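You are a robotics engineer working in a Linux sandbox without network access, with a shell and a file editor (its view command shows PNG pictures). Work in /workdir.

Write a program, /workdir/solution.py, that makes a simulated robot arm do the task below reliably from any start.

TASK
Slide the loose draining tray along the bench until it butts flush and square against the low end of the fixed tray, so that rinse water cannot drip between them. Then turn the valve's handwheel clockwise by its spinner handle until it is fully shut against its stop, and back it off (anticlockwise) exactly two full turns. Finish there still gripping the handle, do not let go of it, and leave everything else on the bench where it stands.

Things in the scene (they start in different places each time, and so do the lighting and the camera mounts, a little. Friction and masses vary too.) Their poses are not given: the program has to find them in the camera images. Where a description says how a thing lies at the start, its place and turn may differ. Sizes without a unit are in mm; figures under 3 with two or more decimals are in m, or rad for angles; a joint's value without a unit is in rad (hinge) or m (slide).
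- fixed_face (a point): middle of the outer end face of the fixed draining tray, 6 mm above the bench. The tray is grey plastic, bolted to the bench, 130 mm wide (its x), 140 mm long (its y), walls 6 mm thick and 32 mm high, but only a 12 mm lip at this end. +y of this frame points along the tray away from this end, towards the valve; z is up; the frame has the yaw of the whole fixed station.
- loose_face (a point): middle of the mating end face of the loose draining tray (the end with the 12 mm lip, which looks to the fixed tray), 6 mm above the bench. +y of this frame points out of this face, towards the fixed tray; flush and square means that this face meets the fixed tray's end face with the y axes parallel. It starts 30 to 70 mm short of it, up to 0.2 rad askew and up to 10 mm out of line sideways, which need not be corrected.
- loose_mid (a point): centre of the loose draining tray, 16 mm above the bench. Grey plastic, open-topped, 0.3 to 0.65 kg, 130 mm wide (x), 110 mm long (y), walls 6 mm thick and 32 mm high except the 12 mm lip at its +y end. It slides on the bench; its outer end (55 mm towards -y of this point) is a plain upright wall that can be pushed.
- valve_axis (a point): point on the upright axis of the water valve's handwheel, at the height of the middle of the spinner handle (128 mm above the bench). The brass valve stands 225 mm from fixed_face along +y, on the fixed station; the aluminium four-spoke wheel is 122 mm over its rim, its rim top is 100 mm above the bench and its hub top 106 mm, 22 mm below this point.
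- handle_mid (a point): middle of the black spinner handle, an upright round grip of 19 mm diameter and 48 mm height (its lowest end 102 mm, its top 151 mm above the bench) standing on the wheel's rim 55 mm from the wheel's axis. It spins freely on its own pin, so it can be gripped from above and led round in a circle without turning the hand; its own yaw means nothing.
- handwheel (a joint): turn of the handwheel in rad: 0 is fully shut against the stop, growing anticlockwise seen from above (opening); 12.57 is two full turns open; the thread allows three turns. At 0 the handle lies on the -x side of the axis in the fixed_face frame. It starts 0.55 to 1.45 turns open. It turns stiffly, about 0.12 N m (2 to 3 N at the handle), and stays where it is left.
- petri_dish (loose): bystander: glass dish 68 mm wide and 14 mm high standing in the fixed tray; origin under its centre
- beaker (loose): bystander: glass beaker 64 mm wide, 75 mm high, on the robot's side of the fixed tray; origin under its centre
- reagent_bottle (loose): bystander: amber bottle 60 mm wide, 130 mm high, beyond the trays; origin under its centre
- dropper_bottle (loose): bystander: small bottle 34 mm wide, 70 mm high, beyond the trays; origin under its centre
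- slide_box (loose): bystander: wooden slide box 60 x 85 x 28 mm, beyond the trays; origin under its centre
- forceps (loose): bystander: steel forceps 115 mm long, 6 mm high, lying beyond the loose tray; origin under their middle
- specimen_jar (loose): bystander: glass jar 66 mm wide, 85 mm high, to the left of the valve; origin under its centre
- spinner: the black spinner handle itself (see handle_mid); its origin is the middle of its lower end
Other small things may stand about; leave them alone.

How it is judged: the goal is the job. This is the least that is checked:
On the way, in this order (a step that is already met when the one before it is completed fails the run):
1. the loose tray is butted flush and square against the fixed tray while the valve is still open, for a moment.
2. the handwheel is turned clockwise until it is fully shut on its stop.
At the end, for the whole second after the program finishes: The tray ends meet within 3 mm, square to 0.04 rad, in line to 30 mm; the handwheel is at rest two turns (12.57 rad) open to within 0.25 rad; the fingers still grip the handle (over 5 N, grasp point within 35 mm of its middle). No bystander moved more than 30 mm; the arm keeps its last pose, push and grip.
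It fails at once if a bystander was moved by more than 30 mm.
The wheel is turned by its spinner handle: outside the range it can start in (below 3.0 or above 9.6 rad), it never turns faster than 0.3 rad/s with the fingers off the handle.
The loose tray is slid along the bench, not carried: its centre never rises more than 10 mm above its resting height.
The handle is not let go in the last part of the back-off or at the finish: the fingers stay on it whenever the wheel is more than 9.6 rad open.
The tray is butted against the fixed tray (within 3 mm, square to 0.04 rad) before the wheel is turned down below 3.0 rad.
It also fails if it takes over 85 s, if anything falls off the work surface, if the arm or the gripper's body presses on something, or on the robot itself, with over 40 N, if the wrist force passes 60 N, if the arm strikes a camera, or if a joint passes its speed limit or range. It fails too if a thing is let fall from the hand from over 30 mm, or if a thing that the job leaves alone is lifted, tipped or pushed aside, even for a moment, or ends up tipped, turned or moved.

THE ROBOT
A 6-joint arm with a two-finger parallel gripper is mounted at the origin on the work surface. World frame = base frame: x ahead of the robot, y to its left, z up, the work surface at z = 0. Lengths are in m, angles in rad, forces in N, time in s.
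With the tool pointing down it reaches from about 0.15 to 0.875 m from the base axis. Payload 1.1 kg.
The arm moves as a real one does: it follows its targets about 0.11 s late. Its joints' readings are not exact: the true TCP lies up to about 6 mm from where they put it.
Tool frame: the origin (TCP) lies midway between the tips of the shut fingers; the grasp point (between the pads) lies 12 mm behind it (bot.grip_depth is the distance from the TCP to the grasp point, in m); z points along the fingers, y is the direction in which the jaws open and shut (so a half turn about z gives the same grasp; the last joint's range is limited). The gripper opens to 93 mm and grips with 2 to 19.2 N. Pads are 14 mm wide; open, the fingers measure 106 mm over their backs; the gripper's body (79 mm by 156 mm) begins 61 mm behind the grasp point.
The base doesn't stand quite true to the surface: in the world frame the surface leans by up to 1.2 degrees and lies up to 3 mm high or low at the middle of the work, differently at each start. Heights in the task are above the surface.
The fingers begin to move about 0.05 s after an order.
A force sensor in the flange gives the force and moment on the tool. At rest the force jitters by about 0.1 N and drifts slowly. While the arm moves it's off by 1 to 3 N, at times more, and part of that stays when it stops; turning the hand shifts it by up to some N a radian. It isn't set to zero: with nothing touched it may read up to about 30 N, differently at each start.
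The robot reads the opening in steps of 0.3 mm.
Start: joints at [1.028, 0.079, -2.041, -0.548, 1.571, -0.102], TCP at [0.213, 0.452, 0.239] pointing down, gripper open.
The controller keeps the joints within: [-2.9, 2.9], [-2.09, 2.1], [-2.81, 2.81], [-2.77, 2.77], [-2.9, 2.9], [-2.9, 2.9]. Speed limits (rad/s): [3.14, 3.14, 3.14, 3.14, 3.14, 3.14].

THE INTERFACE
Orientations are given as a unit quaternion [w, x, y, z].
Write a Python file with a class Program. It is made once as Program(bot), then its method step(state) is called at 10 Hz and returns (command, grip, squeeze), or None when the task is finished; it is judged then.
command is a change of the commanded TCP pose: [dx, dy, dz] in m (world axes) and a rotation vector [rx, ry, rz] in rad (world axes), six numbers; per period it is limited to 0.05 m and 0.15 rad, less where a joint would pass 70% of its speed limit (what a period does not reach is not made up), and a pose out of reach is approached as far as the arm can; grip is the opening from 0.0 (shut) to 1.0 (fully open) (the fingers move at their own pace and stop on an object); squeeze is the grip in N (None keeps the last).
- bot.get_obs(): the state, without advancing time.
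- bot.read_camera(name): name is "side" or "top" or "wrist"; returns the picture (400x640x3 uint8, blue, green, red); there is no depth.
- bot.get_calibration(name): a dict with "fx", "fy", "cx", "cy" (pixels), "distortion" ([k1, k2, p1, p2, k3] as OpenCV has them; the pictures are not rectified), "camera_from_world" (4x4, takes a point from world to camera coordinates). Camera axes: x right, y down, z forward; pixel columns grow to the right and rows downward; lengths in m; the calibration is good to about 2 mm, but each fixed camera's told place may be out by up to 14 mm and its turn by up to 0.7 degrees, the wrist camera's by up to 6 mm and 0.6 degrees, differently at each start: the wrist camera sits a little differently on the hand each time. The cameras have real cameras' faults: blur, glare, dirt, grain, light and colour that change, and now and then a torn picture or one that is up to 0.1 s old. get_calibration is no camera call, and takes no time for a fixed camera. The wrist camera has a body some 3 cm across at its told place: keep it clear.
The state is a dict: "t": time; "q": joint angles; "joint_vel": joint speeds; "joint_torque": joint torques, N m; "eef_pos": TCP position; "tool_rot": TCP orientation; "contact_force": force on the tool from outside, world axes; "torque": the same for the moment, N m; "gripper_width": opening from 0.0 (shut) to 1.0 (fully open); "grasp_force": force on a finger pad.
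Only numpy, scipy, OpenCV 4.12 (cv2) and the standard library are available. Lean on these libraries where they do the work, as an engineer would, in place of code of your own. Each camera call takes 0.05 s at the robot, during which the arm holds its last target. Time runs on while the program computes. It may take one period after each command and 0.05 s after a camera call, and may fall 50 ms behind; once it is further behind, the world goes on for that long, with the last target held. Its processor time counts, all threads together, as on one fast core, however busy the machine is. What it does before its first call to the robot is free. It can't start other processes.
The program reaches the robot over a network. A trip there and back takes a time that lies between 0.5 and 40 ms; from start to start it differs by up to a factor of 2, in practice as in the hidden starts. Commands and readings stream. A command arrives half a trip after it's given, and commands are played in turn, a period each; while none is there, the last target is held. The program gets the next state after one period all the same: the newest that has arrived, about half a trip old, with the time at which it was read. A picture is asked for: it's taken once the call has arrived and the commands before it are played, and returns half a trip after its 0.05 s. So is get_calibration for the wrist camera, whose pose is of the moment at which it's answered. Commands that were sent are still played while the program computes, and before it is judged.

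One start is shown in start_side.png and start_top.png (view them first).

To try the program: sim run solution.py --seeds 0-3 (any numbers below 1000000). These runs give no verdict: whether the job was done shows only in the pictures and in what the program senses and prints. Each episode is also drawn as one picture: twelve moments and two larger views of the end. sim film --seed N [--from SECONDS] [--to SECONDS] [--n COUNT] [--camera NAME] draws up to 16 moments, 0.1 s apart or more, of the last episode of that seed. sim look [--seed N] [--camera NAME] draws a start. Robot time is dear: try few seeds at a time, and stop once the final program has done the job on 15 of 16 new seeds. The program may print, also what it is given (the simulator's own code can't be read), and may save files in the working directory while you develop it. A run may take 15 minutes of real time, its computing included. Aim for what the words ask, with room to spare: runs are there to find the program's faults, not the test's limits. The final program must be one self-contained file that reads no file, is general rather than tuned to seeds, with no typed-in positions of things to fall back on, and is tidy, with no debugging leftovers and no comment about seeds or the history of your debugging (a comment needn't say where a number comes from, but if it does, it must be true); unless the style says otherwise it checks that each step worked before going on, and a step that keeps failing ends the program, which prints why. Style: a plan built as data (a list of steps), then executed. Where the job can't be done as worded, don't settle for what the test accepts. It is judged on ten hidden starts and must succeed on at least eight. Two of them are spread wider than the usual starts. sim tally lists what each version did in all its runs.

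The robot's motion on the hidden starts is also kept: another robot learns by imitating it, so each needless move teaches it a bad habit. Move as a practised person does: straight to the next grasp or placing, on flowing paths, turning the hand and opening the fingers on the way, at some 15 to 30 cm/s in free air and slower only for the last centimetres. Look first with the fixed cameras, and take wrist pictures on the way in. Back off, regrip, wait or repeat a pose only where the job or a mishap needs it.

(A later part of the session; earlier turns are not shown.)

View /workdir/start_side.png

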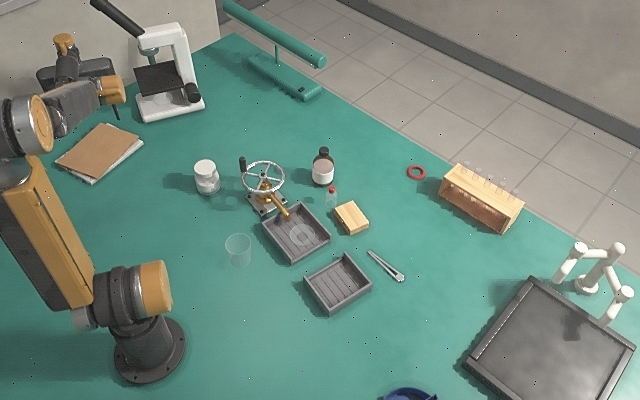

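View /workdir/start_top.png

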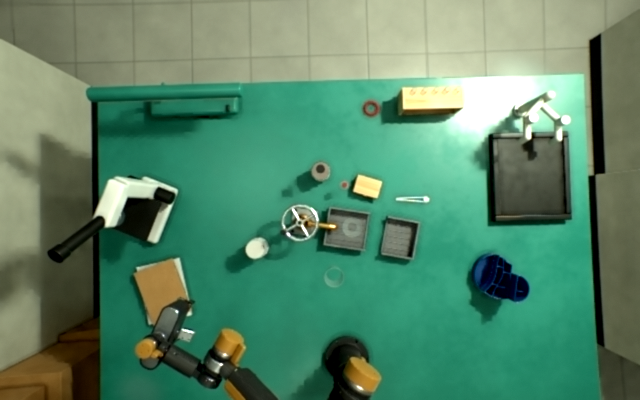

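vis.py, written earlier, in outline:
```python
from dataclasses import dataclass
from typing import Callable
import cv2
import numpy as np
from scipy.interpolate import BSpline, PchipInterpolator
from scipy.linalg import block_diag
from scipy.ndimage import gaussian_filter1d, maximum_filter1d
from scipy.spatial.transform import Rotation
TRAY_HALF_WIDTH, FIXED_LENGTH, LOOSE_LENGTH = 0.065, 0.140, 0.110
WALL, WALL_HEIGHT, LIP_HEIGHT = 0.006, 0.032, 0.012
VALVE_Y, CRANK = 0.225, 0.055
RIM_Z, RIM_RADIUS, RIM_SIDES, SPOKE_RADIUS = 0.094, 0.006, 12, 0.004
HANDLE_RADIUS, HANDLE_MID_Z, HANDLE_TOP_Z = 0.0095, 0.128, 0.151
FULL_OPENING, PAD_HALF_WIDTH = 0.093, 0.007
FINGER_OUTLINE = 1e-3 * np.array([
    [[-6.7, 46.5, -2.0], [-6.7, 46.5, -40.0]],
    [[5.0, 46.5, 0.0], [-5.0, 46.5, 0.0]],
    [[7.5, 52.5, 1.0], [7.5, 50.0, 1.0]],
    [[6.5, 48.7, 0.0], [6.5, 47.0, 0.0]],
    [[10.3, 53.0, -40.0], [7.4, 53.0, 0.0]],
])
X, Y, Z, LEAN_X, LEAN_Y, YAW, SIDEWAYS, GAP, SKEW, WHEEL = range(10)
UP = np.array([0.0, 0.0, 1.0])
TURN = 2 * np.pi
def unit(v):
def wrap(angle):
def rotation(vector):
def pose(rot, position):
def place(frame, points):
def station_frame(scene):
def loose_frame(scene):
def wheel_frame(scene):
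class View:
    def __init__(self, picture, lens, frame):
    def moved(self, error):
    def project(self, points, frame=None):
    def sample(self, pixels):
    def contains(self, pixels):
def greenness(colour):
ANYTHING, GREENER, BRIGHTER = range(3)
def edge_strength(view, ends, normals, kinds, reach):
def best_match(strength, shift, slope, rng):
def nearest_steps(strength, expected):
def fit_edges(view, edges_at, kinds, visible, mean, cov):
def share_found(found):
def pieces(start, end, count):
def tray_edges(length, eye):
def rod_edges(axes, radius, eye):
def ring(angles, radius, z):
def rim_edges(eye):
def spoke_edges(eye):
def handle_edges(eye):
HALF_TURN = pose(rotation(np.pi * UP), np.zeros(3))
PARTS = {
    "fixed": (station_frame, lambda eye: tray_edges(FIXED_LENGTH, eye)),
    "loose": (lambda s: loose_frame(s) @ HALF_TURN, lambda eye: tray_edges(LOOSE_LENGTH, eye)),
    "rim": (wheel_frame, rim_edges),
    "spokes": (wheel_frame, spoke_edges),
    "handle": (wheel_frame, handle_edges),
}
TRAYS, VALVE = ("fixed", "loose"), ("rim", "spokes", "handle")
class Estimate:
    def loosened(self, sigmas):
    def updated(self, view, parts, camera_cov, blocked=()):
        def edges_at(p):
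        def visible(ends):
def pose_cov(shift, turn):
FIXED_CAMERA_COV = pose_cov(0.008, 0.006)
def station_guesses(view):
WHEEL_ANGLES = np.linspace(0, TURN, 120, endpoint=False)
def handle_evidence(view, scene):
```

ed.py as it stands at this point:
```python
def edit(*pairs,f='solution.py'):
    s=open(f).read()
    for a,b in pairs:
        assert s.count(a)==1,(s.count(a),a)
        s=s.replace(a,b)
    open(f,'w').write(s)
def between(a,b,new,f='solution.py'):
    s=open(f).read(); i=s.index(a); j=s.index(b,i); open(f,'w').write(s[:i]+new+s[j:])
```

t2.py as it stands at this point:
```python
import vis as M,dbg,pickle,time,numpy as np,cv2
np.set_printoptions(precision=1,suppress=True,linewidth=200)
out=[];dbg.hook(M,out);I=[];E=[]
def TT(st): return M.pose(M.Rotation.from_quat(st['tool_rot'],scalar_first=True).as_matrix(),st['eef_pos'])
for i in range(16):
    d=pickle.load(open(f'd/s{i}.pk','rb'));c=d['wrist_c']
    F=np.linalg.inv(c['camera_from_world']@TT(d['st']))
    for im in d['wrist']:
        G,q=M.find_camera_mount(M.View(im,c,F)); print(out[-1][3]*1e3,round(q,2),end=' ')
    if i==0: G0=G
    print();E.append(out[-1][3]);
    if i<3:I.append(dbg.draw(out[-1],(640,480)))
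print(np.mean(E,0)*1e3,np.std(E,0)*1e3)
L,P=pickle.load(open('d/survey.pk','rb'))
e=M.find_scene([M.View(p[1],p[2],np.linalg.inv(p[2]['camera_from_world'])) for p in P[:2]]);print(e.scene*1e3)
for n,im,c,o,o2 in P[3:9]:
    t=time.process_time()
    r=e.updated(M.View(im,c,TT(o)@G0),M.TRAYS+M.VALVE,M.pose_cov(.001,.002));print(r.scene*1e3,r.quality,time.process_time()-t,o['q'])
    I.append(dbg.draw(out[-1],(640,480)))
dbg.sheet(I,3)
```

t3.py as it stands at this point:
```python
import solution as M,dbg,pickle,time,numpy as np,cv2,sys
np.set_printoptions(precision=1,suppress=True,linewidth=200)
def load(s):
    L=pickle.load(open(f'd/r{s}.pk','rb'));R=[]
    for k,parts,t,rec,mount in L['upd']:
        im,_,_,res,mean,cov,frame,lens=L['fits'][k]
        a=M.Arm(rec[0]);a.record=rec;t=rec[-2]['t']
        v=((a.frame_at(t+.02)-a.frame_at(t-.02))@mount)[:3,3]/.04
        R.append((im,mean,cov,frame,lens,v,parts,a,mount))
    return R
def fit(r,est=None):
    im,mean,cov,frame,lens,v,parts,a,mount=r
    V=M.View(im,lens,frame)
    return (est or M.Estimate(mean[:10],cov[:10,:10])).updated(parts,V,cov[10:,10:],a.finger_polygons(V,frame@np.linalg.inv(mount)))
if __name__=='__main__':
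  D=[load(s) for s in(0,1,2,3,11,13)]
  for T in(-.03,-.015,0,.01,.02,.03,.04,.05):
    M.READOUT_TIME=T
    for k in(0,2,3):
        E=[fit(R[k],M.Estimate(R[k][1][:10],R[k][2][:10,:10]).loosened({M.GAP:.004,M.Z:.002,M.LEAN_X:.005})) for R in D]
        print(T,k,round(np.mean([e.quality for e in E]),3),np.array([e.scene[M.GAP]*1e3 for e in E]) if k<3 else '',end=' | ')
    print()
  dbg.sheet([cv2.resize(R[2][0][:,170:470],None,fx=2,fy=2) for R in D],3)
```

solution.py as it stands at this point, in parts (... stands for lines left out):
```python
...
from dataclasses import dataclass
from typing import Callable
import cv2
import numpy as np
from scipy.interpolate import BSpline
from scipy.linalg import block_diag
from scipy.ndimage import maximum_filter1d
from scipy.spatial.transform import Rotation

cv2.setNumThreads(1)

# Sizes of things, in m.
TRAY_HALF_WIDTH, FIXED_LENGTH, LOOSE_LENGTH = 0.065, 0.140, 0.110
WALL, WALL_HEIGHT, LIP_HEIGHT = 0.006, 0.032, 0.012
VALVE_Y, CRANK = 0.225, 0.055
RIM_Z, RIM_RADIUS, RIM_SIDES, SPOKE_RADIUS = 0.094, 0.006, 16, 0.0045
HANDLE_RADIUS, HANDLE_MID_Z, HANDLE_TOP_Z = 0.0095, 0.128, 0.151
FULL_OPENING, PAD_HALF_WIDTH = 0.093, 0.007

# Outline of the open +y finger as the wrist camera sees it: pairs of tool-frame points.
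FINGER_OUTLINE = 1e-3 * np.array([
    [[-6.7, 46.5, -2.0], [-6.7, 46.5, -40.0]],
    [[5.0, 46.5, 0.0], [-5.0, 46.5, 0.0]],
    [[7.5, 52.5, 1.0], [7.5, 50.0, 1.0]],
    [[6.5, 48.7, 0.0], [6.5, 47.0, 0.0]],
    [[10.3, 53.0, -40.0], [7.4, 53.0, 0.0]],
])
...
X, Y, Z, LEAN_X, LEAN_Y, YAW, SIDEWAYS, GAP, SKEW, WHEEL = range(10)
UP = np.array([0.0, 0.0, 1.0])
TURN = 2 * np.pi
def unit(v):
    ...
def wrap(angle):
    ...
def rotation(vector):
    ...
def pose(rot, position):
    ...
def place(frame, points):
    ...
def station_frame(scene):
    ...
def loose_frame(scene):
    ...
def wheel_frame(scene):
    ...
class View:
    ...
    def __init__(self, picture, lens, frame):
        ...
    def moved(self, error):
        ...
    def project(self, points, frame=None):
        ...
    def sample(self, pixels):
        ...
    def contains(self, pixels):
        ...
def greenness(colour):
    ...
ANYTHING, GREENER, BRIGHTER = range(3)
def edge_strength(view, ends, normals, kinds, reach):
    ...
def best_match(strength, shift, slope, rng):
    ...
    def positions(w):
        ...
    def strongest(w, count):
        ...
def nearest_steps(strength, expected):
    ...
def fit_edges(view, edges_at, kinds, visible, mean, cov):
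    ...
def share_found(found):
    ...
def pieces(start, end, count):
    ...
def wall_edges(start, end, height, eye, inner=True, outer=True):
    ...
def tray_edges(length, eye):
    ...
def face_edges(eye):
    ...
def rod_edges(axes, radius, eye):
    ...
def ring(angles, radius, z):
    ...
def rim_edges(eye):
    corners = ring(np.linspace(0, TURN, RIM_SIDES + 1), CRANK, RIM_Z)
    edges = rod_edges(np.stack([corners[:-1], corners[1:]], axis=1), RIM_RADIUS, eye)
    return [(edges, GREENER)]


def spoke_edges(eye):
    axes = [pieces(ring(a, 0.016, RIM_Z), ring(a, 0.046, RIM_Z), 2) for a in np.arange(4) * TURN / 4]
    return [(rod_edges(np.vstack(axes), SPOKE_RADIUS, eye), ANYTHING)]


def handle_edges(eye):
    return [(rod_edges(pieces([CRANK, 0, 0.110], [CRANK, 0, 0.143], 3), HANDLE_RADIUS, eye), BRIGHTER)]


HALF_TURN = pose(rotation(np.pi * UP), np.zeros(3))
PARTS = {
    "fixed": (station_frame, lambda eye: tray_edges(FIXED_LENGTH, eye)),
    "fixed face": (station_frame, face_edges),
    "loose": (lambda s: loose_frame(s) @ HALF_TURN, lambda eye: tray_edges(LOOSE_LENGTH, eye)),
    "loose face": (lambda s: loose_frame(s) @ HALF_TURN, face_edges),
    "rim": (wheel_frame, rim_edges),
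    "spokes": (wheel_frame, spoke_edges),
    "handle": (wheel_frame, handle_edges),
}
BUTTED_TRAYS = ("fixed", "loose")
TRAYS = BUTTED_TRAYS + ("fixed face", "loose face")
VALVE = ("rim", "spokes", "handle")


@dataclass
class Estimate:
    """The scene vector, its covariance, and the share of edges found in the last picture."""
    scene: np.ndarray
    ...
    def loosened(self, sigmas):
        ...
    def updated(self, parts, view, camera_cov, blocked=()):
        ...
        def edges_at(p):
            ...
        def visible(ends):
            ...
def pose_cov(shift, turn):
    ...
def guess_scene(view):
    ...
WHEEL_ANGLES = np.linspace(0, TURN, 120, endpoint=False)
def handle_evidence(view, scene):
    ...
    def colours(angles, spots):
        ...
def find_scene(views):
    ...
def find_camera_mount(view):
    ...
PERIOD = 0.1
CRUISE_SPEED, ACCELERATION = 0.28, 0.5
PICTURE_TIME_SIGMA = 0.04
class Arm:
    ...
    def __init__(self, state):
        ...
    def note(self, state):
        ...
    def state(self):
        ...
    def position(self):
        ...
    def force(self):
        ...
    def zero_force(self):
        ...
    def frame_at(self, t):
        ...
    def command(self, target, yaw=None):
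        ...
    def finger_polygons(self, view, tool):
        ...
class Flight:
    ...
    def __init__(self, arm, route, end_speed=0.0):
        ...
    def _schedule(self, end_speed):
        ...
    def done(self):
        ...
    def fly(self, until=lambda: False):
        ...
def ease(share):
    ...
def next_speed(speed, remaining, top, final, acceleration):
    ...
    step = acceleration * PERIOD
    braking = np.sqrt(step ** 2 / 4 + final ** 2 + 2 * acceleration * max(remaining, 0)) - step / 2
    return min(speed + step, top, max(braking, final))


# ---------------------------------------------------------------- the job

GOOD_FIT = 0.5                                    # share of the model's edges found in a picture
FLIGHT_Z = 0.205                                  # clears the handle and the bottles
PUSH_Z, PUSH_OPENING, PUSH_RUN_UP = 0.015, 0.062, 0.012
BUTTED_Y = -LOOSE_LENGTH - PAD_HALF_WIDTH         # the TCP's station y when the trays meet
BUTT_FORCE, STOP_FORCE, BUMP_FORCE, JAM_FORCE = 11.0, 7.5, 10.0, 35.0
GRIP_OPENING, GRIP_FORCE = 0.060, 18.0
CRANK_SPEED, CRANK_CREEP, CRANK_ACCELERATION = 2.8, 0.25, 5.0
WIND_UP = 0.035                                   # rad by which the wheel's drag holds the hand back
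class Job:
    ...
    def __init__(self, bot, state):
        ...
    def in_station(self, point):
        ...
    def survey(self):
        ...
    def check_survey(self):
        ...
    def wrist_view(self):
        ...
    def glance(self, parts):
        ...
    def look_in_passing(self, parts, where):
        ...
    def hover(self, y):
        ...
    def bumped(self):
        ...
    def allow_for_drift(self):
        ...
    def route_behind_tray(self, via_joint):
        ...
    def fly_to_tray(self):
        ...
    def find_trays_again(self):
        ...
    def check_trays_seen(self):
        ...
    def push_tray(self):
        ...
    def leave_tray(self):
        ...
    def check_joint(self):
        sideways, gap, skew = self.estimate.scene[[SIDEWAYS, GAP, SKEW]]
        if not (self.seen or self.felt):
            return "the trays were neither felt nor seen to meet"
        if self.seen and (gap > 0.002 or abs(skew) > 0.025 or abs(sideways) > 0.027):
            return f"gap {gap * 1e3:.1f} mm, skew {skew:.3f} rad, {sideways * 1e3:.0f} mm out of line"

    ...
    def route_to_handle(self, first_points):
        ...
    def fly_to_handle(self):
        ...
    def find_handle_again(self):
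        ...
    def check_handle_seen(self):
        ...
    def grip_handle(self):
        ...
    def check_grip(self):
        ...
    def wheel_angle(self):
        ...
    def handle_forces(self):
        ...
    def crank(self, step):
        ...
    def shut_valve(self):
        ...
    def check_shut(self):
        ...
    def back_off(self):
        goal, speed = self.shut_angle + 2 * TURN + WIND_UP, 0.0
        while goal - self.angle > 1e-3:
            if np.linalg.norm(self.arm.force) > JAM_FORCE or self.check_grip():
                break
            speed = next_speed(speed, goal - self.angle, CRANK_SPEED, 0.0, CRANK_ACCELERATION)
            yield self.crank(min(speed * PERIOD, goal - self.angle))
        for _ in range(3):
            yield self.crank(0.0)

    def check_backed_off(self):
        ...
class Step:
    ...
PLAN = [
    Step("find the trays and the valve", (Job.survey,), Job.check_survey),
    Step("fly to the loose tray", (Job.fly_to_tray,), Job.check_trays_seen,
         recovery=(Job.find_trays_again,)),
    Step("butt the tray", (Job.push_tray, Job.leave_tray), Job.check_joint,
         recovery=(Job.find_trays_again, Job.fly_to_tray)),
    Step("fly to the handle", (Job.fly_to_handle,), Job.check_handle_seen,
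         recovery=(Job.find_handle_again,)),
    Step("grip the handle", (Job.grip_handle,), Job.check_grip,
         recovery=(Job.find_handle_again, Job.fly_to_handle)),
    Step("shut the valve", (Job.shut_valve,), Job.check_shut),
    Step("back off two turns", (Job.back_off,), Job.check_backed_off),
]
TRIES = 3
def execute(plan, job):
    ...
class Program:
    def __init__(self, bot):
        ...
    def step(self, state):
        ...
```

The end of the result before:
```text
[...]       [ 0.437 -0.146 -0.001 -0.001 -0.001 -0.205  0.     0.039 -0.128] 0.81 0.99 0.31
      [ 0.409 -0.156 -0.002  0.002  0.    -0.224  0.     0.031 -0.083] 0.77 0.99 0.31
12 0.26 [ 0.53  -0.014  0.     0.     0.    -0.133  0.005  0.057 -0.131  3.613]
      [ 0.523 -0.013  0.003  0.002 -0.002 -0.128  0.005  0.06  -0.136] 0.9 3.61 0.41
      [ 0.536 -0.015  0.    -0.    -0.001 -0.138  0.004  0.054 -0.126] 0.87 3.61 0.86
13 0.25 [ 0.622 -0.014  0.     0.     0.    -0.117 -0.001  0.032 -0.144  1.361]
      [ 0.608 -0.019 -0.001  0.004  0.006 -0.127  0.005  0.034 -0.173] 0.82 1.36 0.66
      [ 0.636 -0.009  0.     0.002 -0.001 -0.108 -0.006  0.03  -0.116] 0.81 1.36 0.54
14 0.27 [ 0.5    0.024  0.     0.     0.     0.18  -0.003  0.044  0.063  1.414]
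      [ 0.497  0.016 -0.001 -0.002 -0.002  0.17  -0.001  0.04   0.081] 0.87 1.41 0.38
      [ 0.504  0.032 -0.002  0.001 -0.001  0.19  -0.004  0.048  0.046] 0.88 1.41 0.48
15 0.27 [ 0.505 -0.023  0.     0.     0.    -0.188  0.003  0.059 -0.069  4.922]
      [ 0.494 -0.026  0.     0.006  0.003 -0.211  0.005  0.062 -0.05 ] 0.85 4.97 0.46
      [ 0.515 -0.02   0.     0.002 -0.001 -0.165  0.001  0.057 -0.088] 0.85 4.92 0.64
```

```bash
cd /workdir; sed -i 's/import vis as M/import solution as M/' t1.py t2.py; python3 t1.py 2>/dev/null| head -48; python3 t2.py 2>/dev/null | head -17
cat > t5.py <<'E'
from t3 import *
D=[load(s) for s in(1,2,3,11,13)]
def q(): return round(np.mean([fit(r).quality for R in D for r in R[-2:]]),3)
for n,vs in(('RIM_RADIUS',(.005,.0055,.0058,.006,.0065)),('SPOKE_RADIUS',(.0035,.004,.0045,.005)),('RIM_SIDES',(14,15,16,18)),('RIM_Z',(.092,.094,.096))):
    o=getattr(M,n)
    for v in vs: setattr(M,n,v);print(n,v,q())
    setattr(M,n,o)
for R in D:
    print('null',[round(float(fit((np.roll(r[0],(90,130),(0,1)),)+r[1:]).quality),2) for r in R])
out=[];dbg.hook(M,out)
for R in D[:3]: fit(R[-2]);fit(R[-1])
dbg.sheet([dbg.draw(o,(640,640)) for o in out],3)
E
python3 t5.py
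```

View /workdir/d/m.png

```text
0 0.21 [ 0.503 -0.046  0.     0.     0.    -0.224  0.002  0.034  0.092  6.178]
      [ 0.494 -0.047 -0.004  0.005  0.006 -0.219  0.002  0.035  0.091] 0.83 6.23 0.47
      [ 0.512 -0.045 -0.001  0.001  0.002 -0.228  0.002  0.034  0.093] 0.71 6.18 0.49
1 0.27 [ 0.446  0.034  0.     0.     0.     0.185 -0.     0.051 -0.025  3.718]
      [ 0.449  0.021 -0.005 -0.005  0.01   0.178 -0.     0.052 -0.02 ] 0.73 3.72 0.32
      [ 0.442  0.048 -0.001 -0.001 -0.001  0.191  0.     0.05  -0.029] 0.74 3.72 0.4
2 0.27 [ 0.509  0.042  0.     0.     0.    -0.184  0.01   0.043 -0.151  0.052]
      [ 0.51   0.048  0.     0.011  0.002 -0.187  0.01   0.045 -0.145] 0.8 0.1 0.44
      [ 0.508  0.035 -0.002  0.001  0.001 -0.181  0.009  0.041 -0.157] 0.72 0.05 0.71
3 0.27 [ 0.443  0.001  0.     0.     0.     0.034 -0.     0.051 -0.128  5.184]
      [ 0.444  0.003 -0.003 -0.004  0.003  0.032 -0.002  0.051 -0.121] 0.78 5.18 0.29
      [ 0.442 -0.001 -0.001 -0.    -0.001  0.036  0.001  0.051 -0.136] 0.76 5.18 0.8
4 0.26 [ 0.49   0.004  0.     0.     0.    -0.19   0.008  0.054 -0.111  6.231]
      [ 0.49   0.002 -0.     0.003  0.009 -0.183  0.009  0.055 -0.113] 0.78 6.23 0.52
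      [ 0.491  0.006 -0.004 -0.     0.001 -0.197  0.007  0.053 -0.109] 0.67 6.23 0.7
5 0.27 [ 0.605 -0.028  0.     0.     0.    -0.111  0.002  0.055 -0.158  1.728]
      [ 0.603 -0.024  0.003  0.011  0.003 -0.116  0.003  0.058 -0.146] 0.77 1.73 0.5
      [ 0.608 -0.031 -0.005  0.003 -0.001 -0.105  0.     0.051 -0.17 ] 0.71 1.78 0.53
6 0.27 [ 0.514 -0.101  0.     0.     0.    -0.062  0.013  0.047 -0.046  2.67 ]
      [ 0.522 -0.092  0.001  0.007  0.003 -0.067  0.013  0.047 -0.052] 0.81 2.67 0.36
      [ 0.506 -0.11  -0.003  0.001  0.002 -0.057  0.012  0.046 -0.041] 0.64 2.67 0.96
7 0.29 [ 0.458 -0.062  0.     0.     0.    -0.123 -0.009  0.036  0.13   5.55 ]
      [ 0.455 -0.054  0.     0.008  0.002 -0.126 -0.01   0.038  0.137] 0.82 5.6 0.33
      [ 0.461 -0.07  -0.004  0.003 -0.001 -0.12  -0.009  0.034  0.123] 0.68 5.55 0.92
8 0.29 [ 0.428  0.096  0.     0.     0.     0.124  0.009  0.053 -0.039  6.021]
      [ 0.425  0.089 -0.002  0.001  0.011  0.126  0.009  0.053 -0.042] 0.8 6.07 0.44
      [ 0.432  0.102  0.001 -0.002  0.001  0.122  0.008  0.053 -0.036] 0.79 6.02 0.62
9 0.31 [ 0.519 -0.083  0.     0.     0.     0.124 -0.004  0.034  0.15   4.189]
      [ 0.505 -0.079 -0.005 -0.001  0.009  0.125 -0.004  0.034  0.162] 0.88 4.24 0.43
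      [ 0.532 -0.086 -0.003  0.002  0.001  0.124 -0.004  0.034  0.138] 0.69 4.19 0.75
10 0.29 [ 0.528 -0.145  0.     0.     0.    -0.169 -0.004  0.064  0.132  4.294]
      [ 0.527 -0.136  0.     0.008  0.008 -0.165 -0.005  0.066  0.147] 0.82 4.29 0.29
      [ 0.529 -0.154 -0.004  0.003  0.001 -0.172 -0.004  0.062  0.116] 0.64 4.29 0.8
11 0.3 [ 0.424 -0.154  0.     0.     0.    -0.204  0.002  0.034 -0.138  0.942]
      [ 0.436 -0.151  0.002  0.005 -0.001 -0.2    0.001  0.035 -0.139] 0.83 0.94 0.29
      [ 0.413 -0.158 -0.001  0.    -0.001 -0.208  0.003  0.033 -0.136] 0.69 0.94 0.29
12 0.3 [ 0.53  -0.014  0.     0.     0.    -0.134  0.004  0.058 -0.13   3.613]
      [ 0.523 -0.012  0.003 -0.    -0.003 -0.13   0.005  0.061 -0.134] 0.89 3.61 0.41
      [ 0.536 -0.015 -0.001 -0.002 -0.001 -0.139  0.003  0.056 -0.126] 0.79 3.61 0.88
13 0.29 [ 0.621 -0.014  0.     0.     0.    -0.117  0.002  0.033 -0.171  1.361]
      [ 0.609 -0.019 -0.001  0.005  0.009 -0.118  0.004  0.034 -0.181] 0.84 1.36 0.66
      [ 0.634 -0.009 -0.    -0.001 -0.001 -0.116  0.001  0.033 -0.161] 0.74 1.36 0.56
14 0.27 [ 0.5    0.024  0.     0.     0.     0.175 -0.002  0.048  0.074  1.466]
      [ 0.498  0.016 -0.001 -0.004 -0.003  0.169 -0.001  0.047  0.084] 0.83 1.41 0.38
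      [ 0.502  0.032 -0.002 -0.001 -0.002  0.182 -0.003  0.048  0.065] 0.77 1.47 0.46
15 0.29 [ 0.502 -0.023  0.     0.     0.    -0.2    0.004  0.058 -0.049  4.922]
      [ 0.495 -0.026  0.     0.005  0.006 -0.207  0.004  0.062 -0.056] 0.89 4.97 0.45
      [ 0.508 -0.02   0.    -0.002  0.    -0.194  0.003  0.054 -0.043] 0.69 4.92 0.65
[ 2.6 -1.6  2.  -2.3  1.4  2.6] 0.97 [ 2.6 -1.6  2.  -2.3  1.4  2.7] 0.97 
[ 1.8  4.1  1.5 -1.7  0.8  0.8] 0.94 [ 1.8  4.1  1.4 -1.7  0.7  0.6] 0.91 
[ 3.8 -0.4 -0.6  1.4  0.9 -2.1] 0.84 [ 3.8 -0.4 -0.6  1.4  0.9 -2.1] 0.88 
[-1.3  0.4  2.6 -0.3  1.1  0. ] 0.81 [-1.3  0.4  2.6 -0.3  1.1  0. ] 0.81 
[-1.5  0.4 -4.2 -1.  -0.2  1.9] 0.88 [-1.5  0.4 -4.2 -1.  -0.2  1.9] 0.88 
[-4.3 -0.8 -2.5  0.9 -1.3 -1. ] 0.97 [-4.4 -0.8 -2.5  0.9 -1.2 -0.9] 0.97 
[-0.3 -1.6  4.4 -1.7  0.7  1.5] 0.91 [-0.3 -1.6  4.4 -1.8  0.7  1.6] 0.88 
[-0.   1.9  1.2 -1.9  0.1  1.9] 0.94 [-0.   1.9  1.2 -1.8  0.1  1.9] 0.94 
[ 1.   2.3  1.3  0.7  0.4 -2.8] 0.91 [ 1.   2.3  1.3  0.7  0.4 -2.8] 0.88 
[-0.6 -1.8  1.5  1.1  0.3 -0. ] 0.97 [-0.6 -1.8  1.5  1.1  0.3 -0.1] 0.97 
[ 2.7  3.9 -2.1 -1.8  1.1  0.5] 0.88 [ 2.8  3.9 -2.1 -1.9  1.   0.6] 0.91 
[ 4.3 -1.1 -1.9  1.5  0.7 -1.2] 0.91 [ 4.3 -1.1 -1.8  1.5  0.8 -1.2] 0.88 
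[-2.8  0.7  4.  -0.6  1.1 -0.8] 0.91 [-2.8  0.7  4.1 -0.5  1.  -0.8] 0.91 
[-0.2 -2.5  2.6  1.8 -0.1 -1.1] 0.88 [-0.2 -2.5  2.6  1.8 -0.1 -1.2] 0.91 
[ 1.8 -1.   1.4 -0.7  1.2  0.9] 0.97 [ 1.8 -1.   1.4 -0.7  1.2  1. ] 0.94 
[-1.5  5.5  4.1 -2.1  0.9 -1. ] 0.91 [-1.5  5.5  4.1 -2.1  0.9 -1. ] 0.91 
[ 0.3  0.5  1.  -0.4  0.6  0. ] [2.3 2.3 2.5 1.4 0.6 1.5]
RIM_RADIUS 0.005 0.505
RIM_RADIUS 0.0055 0.556
RIM_RADIUS 0.0058 0.625
RIM_RADIUS 0.006 0.623
RIM_RADIUS 0.0065 0.618
SPOKE_RADIUS 0.0035 0.538
SPOKE_RADIUS 0.004 0.576
SPOKE_RADIUS 0.0045 0.623
SPOKE_RADIUS 0.005 0.605
RIM_SIDES 14 0.59
RIM_SIDES 15 0.582
RIM_SIDES 16 0.623
RIM_SIDES 18 0.614
RIM_Z 0.092 0.622
RIM_Z 0.094 0.623
RIM_Z 0.096 0.622
null [0.15, 0.12, 0.19, 0.1, 0.11, 0.14]
null [0.12, 0.08, 0.15, 0.07, 0.06, 0.17]
null [0.11, 0.07, 0.16, 0.09, 0.04, 0.15]
null [0.17, 0.06, 0.13, 0.11, 0.11, 0.15, 0.1, 0.13, 0.17]
null [0.16, 0.07, 0.17, 0.1, 0.1, 0.14]
```

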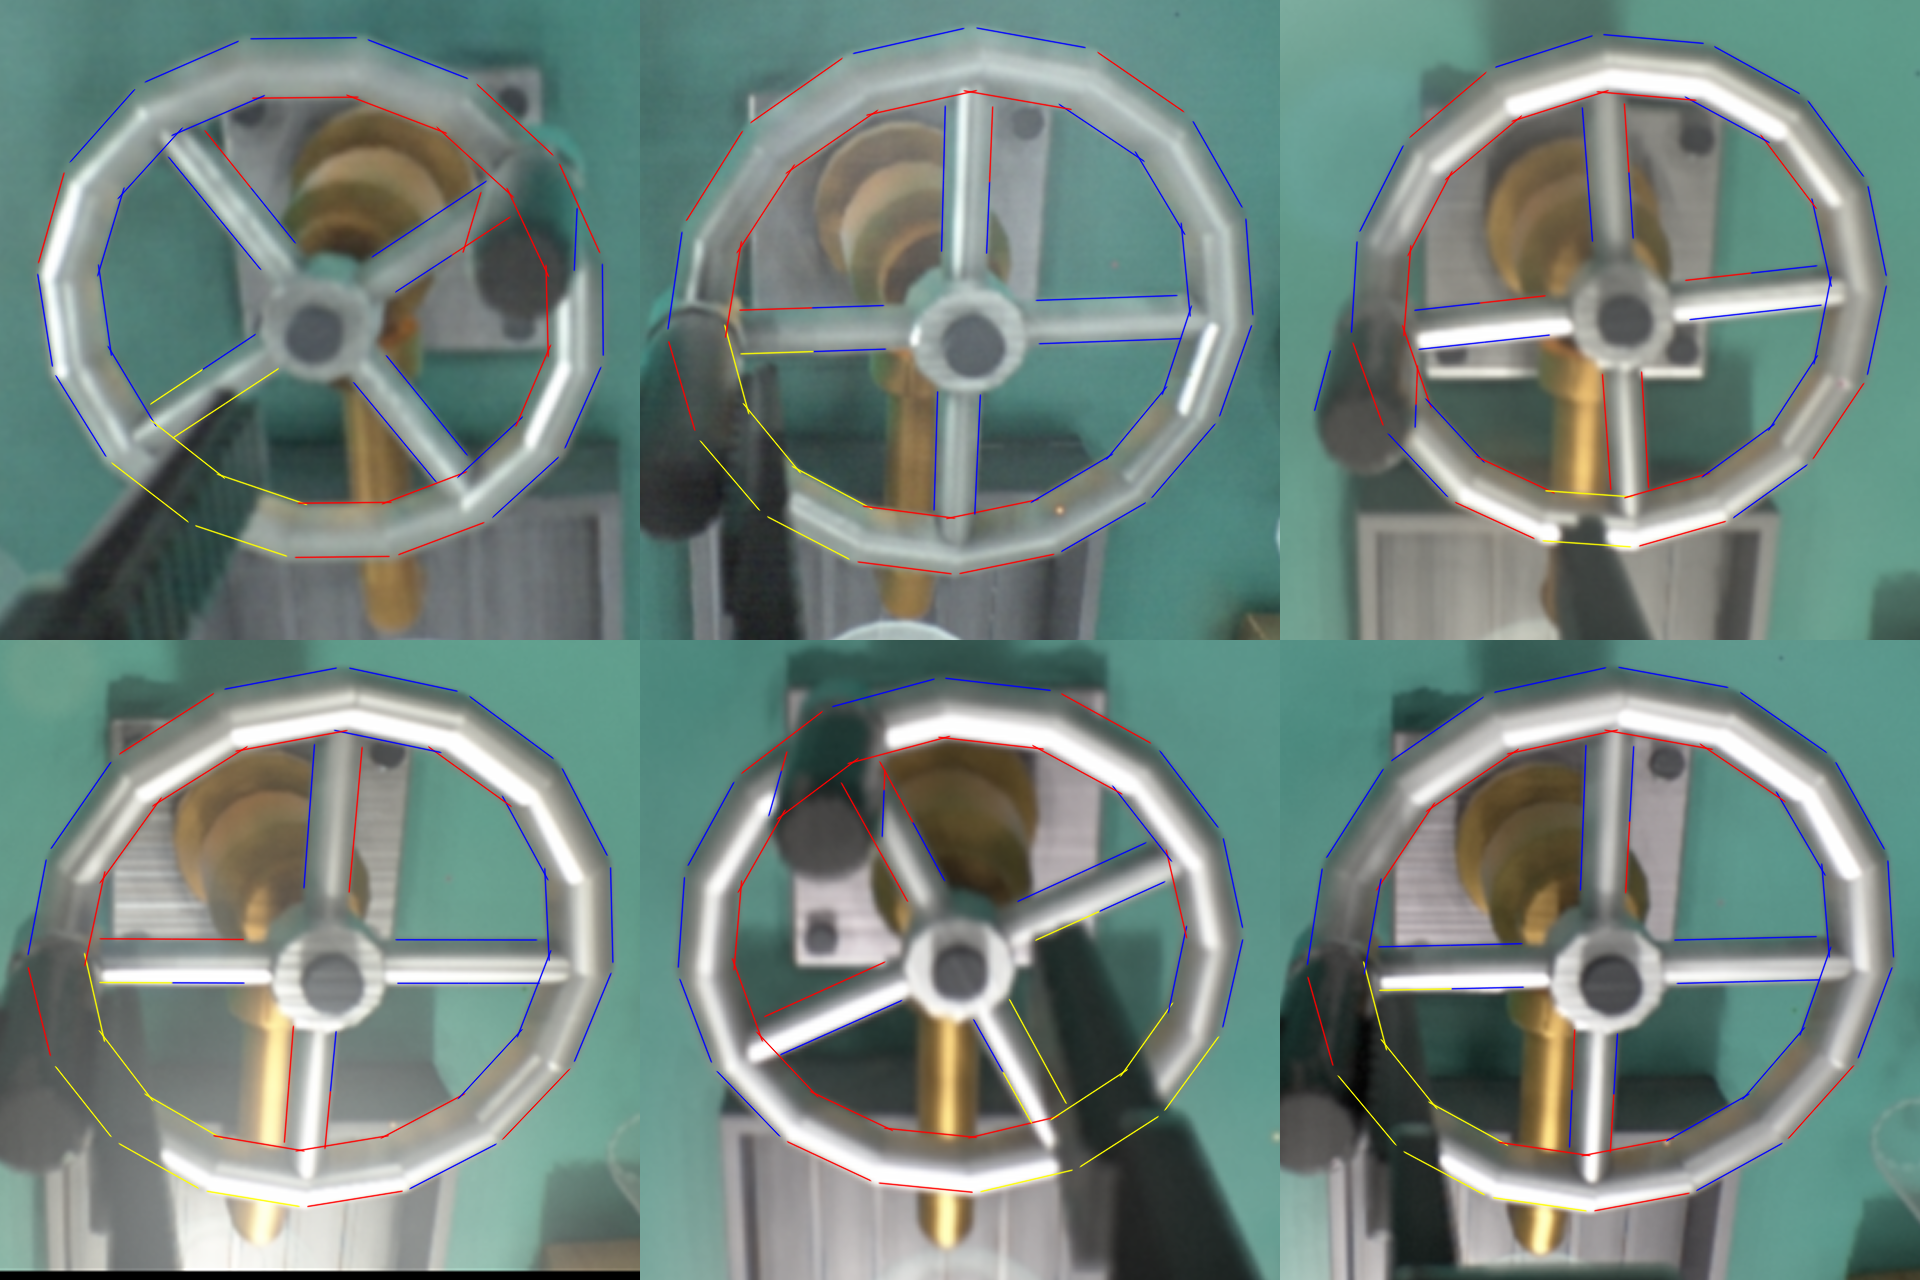

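```bash
cd /workdir; python3 - <<'E'
from ed import *
edit(("def handle_edges(eye):",'''def nut_edges(eye):
    corners = ring(np.linspace(0, TURN, 13), NUT_RADIUS, NUT_Z)
    return [(np.stack([corners[:-1], corners[1:]], axis=1), BRIGHTER)]


def handle_edges(eye):'''),
('''    "handle": (wheel''','''    "nut": (wheel_frame, nut_edges),
    "handle": (wheel'''),('"spokes", "handle")','"spokes", "nut", "handle")'),
("HANDLE_RADIUS, HANDLE_MID_Z, HANDLE_TOP_Z =","NUT_RADIUS, NUT_Z = 0.006, 0.107\nHANDLE_RADIUS, HANDLE_MID_Z, HANDLE_TOP_Z ="),
("GOOD_FIT = 0.5 ","GOOD_FIT = 0.4 "),("gap > 0.002 or","gap > 0.0025 or"),
("""WIND_UP, 0.0
""","""WIND_UP, 0.0
        self.angle = self.wheel_angle()      # takes the load off the stop at once
"""))
edit(("R.append((im,mean,cov,frame,lens,v,parts,","R.append((im,mean,cov,frame,lens,v,tuple(dict.fromkeys(parts+('nut',)*('rim' in parts))),"),f='t3.py')
E
python3 - <<'E'
from t3 import *
D=[load(s) for s in(1,2,3,11,13)]
def q(): return np.array([fit(r).quality for R in D for r in R[-2:]])*100
for n,vs in(('NUT_RADIUS',(.0055,.006,.0065)),('NUT_Z',(.105,.106,.107,.108,.109,.11))):
    o=getattr(M,n)
    for v in vs: setattr(M,n,v);Q=q();print(n,v,Q.mean().round(1),Q)
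    setattr(M,n,o)
S=[]
for i in range(16):
    d=pickle.load(open(f'd/s{i}.pk','rb'))
    for n in('side','top','wrist'):
        a,b=[cv2.GaussianBlur(x,(0,0),1.5).astype(float) for x in d[n]];S.append(((abs(a-b).max(2)>20).mean(),i,n,d[n]))
S.sort(key=lambda s:-s[0]);print([s[:3] for s in S[:6]])
dbg.sheet([x for s in S[:3] for x in s[3]],2)
E
```

View /workdir/d/m.png

```text
NUT_RADIUS 0.0055 61.8 [62.7 63.  57.8 54.7 49.1 64.2 57.6 64.2 77.3 67.9]
NUT_RADIUS 0.006 64.4 [62.7 61.1 65.6 60.4 42.1 67.9 63.6 69.8 84.8 66. ]
NUT_RADIUS 0.0065 61.1 [66.1 59.3 64.1 52.8 42.1 56.6 65.2 58.5 81.8 64.2]
NUT_Z 0.105 64.5 [66.1 63.  62.5 56.6 50.9 69.8 60.6 66.  83.3 66. ]
NUT_Z 0.106 65.0 [64.4 64.8 65.6 56.6 50.9 66.  63.6 66.  81.8 69.8]
NUT_Z 0.107 64.4 [62.7 61.1 65.6 60.4 42.1 67.9 63.6 69.8 84.8 66. ]
NUT_Z 0.108 61.3 [64.4 61.1 62.5 56.6 38.6 56.6 65.2 56.6 83.3 67.9]
NUT_Z 0.109 58.4 [61.  55.6 57.8 50.9 35.1 56.6 65.2 58.5 83.3 60.4]
NUT_Z 0.11 53.6 [54.2 51.9 54.7 49.1 36.8 42.6 65.2 58.5 83.3 40. ]
[(np.float64(0.77669921875), 11, 'side'), (np.float64(0.76394921875), 11, 'top'), (np.float64(0.676484375), 14, 'top'), (np.float64(0.4569296875), 12, 'wrist'), (np.float64(0.373328125), 12, 'side'), (np.float64(0.1753515625), 6, 'side')]
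```

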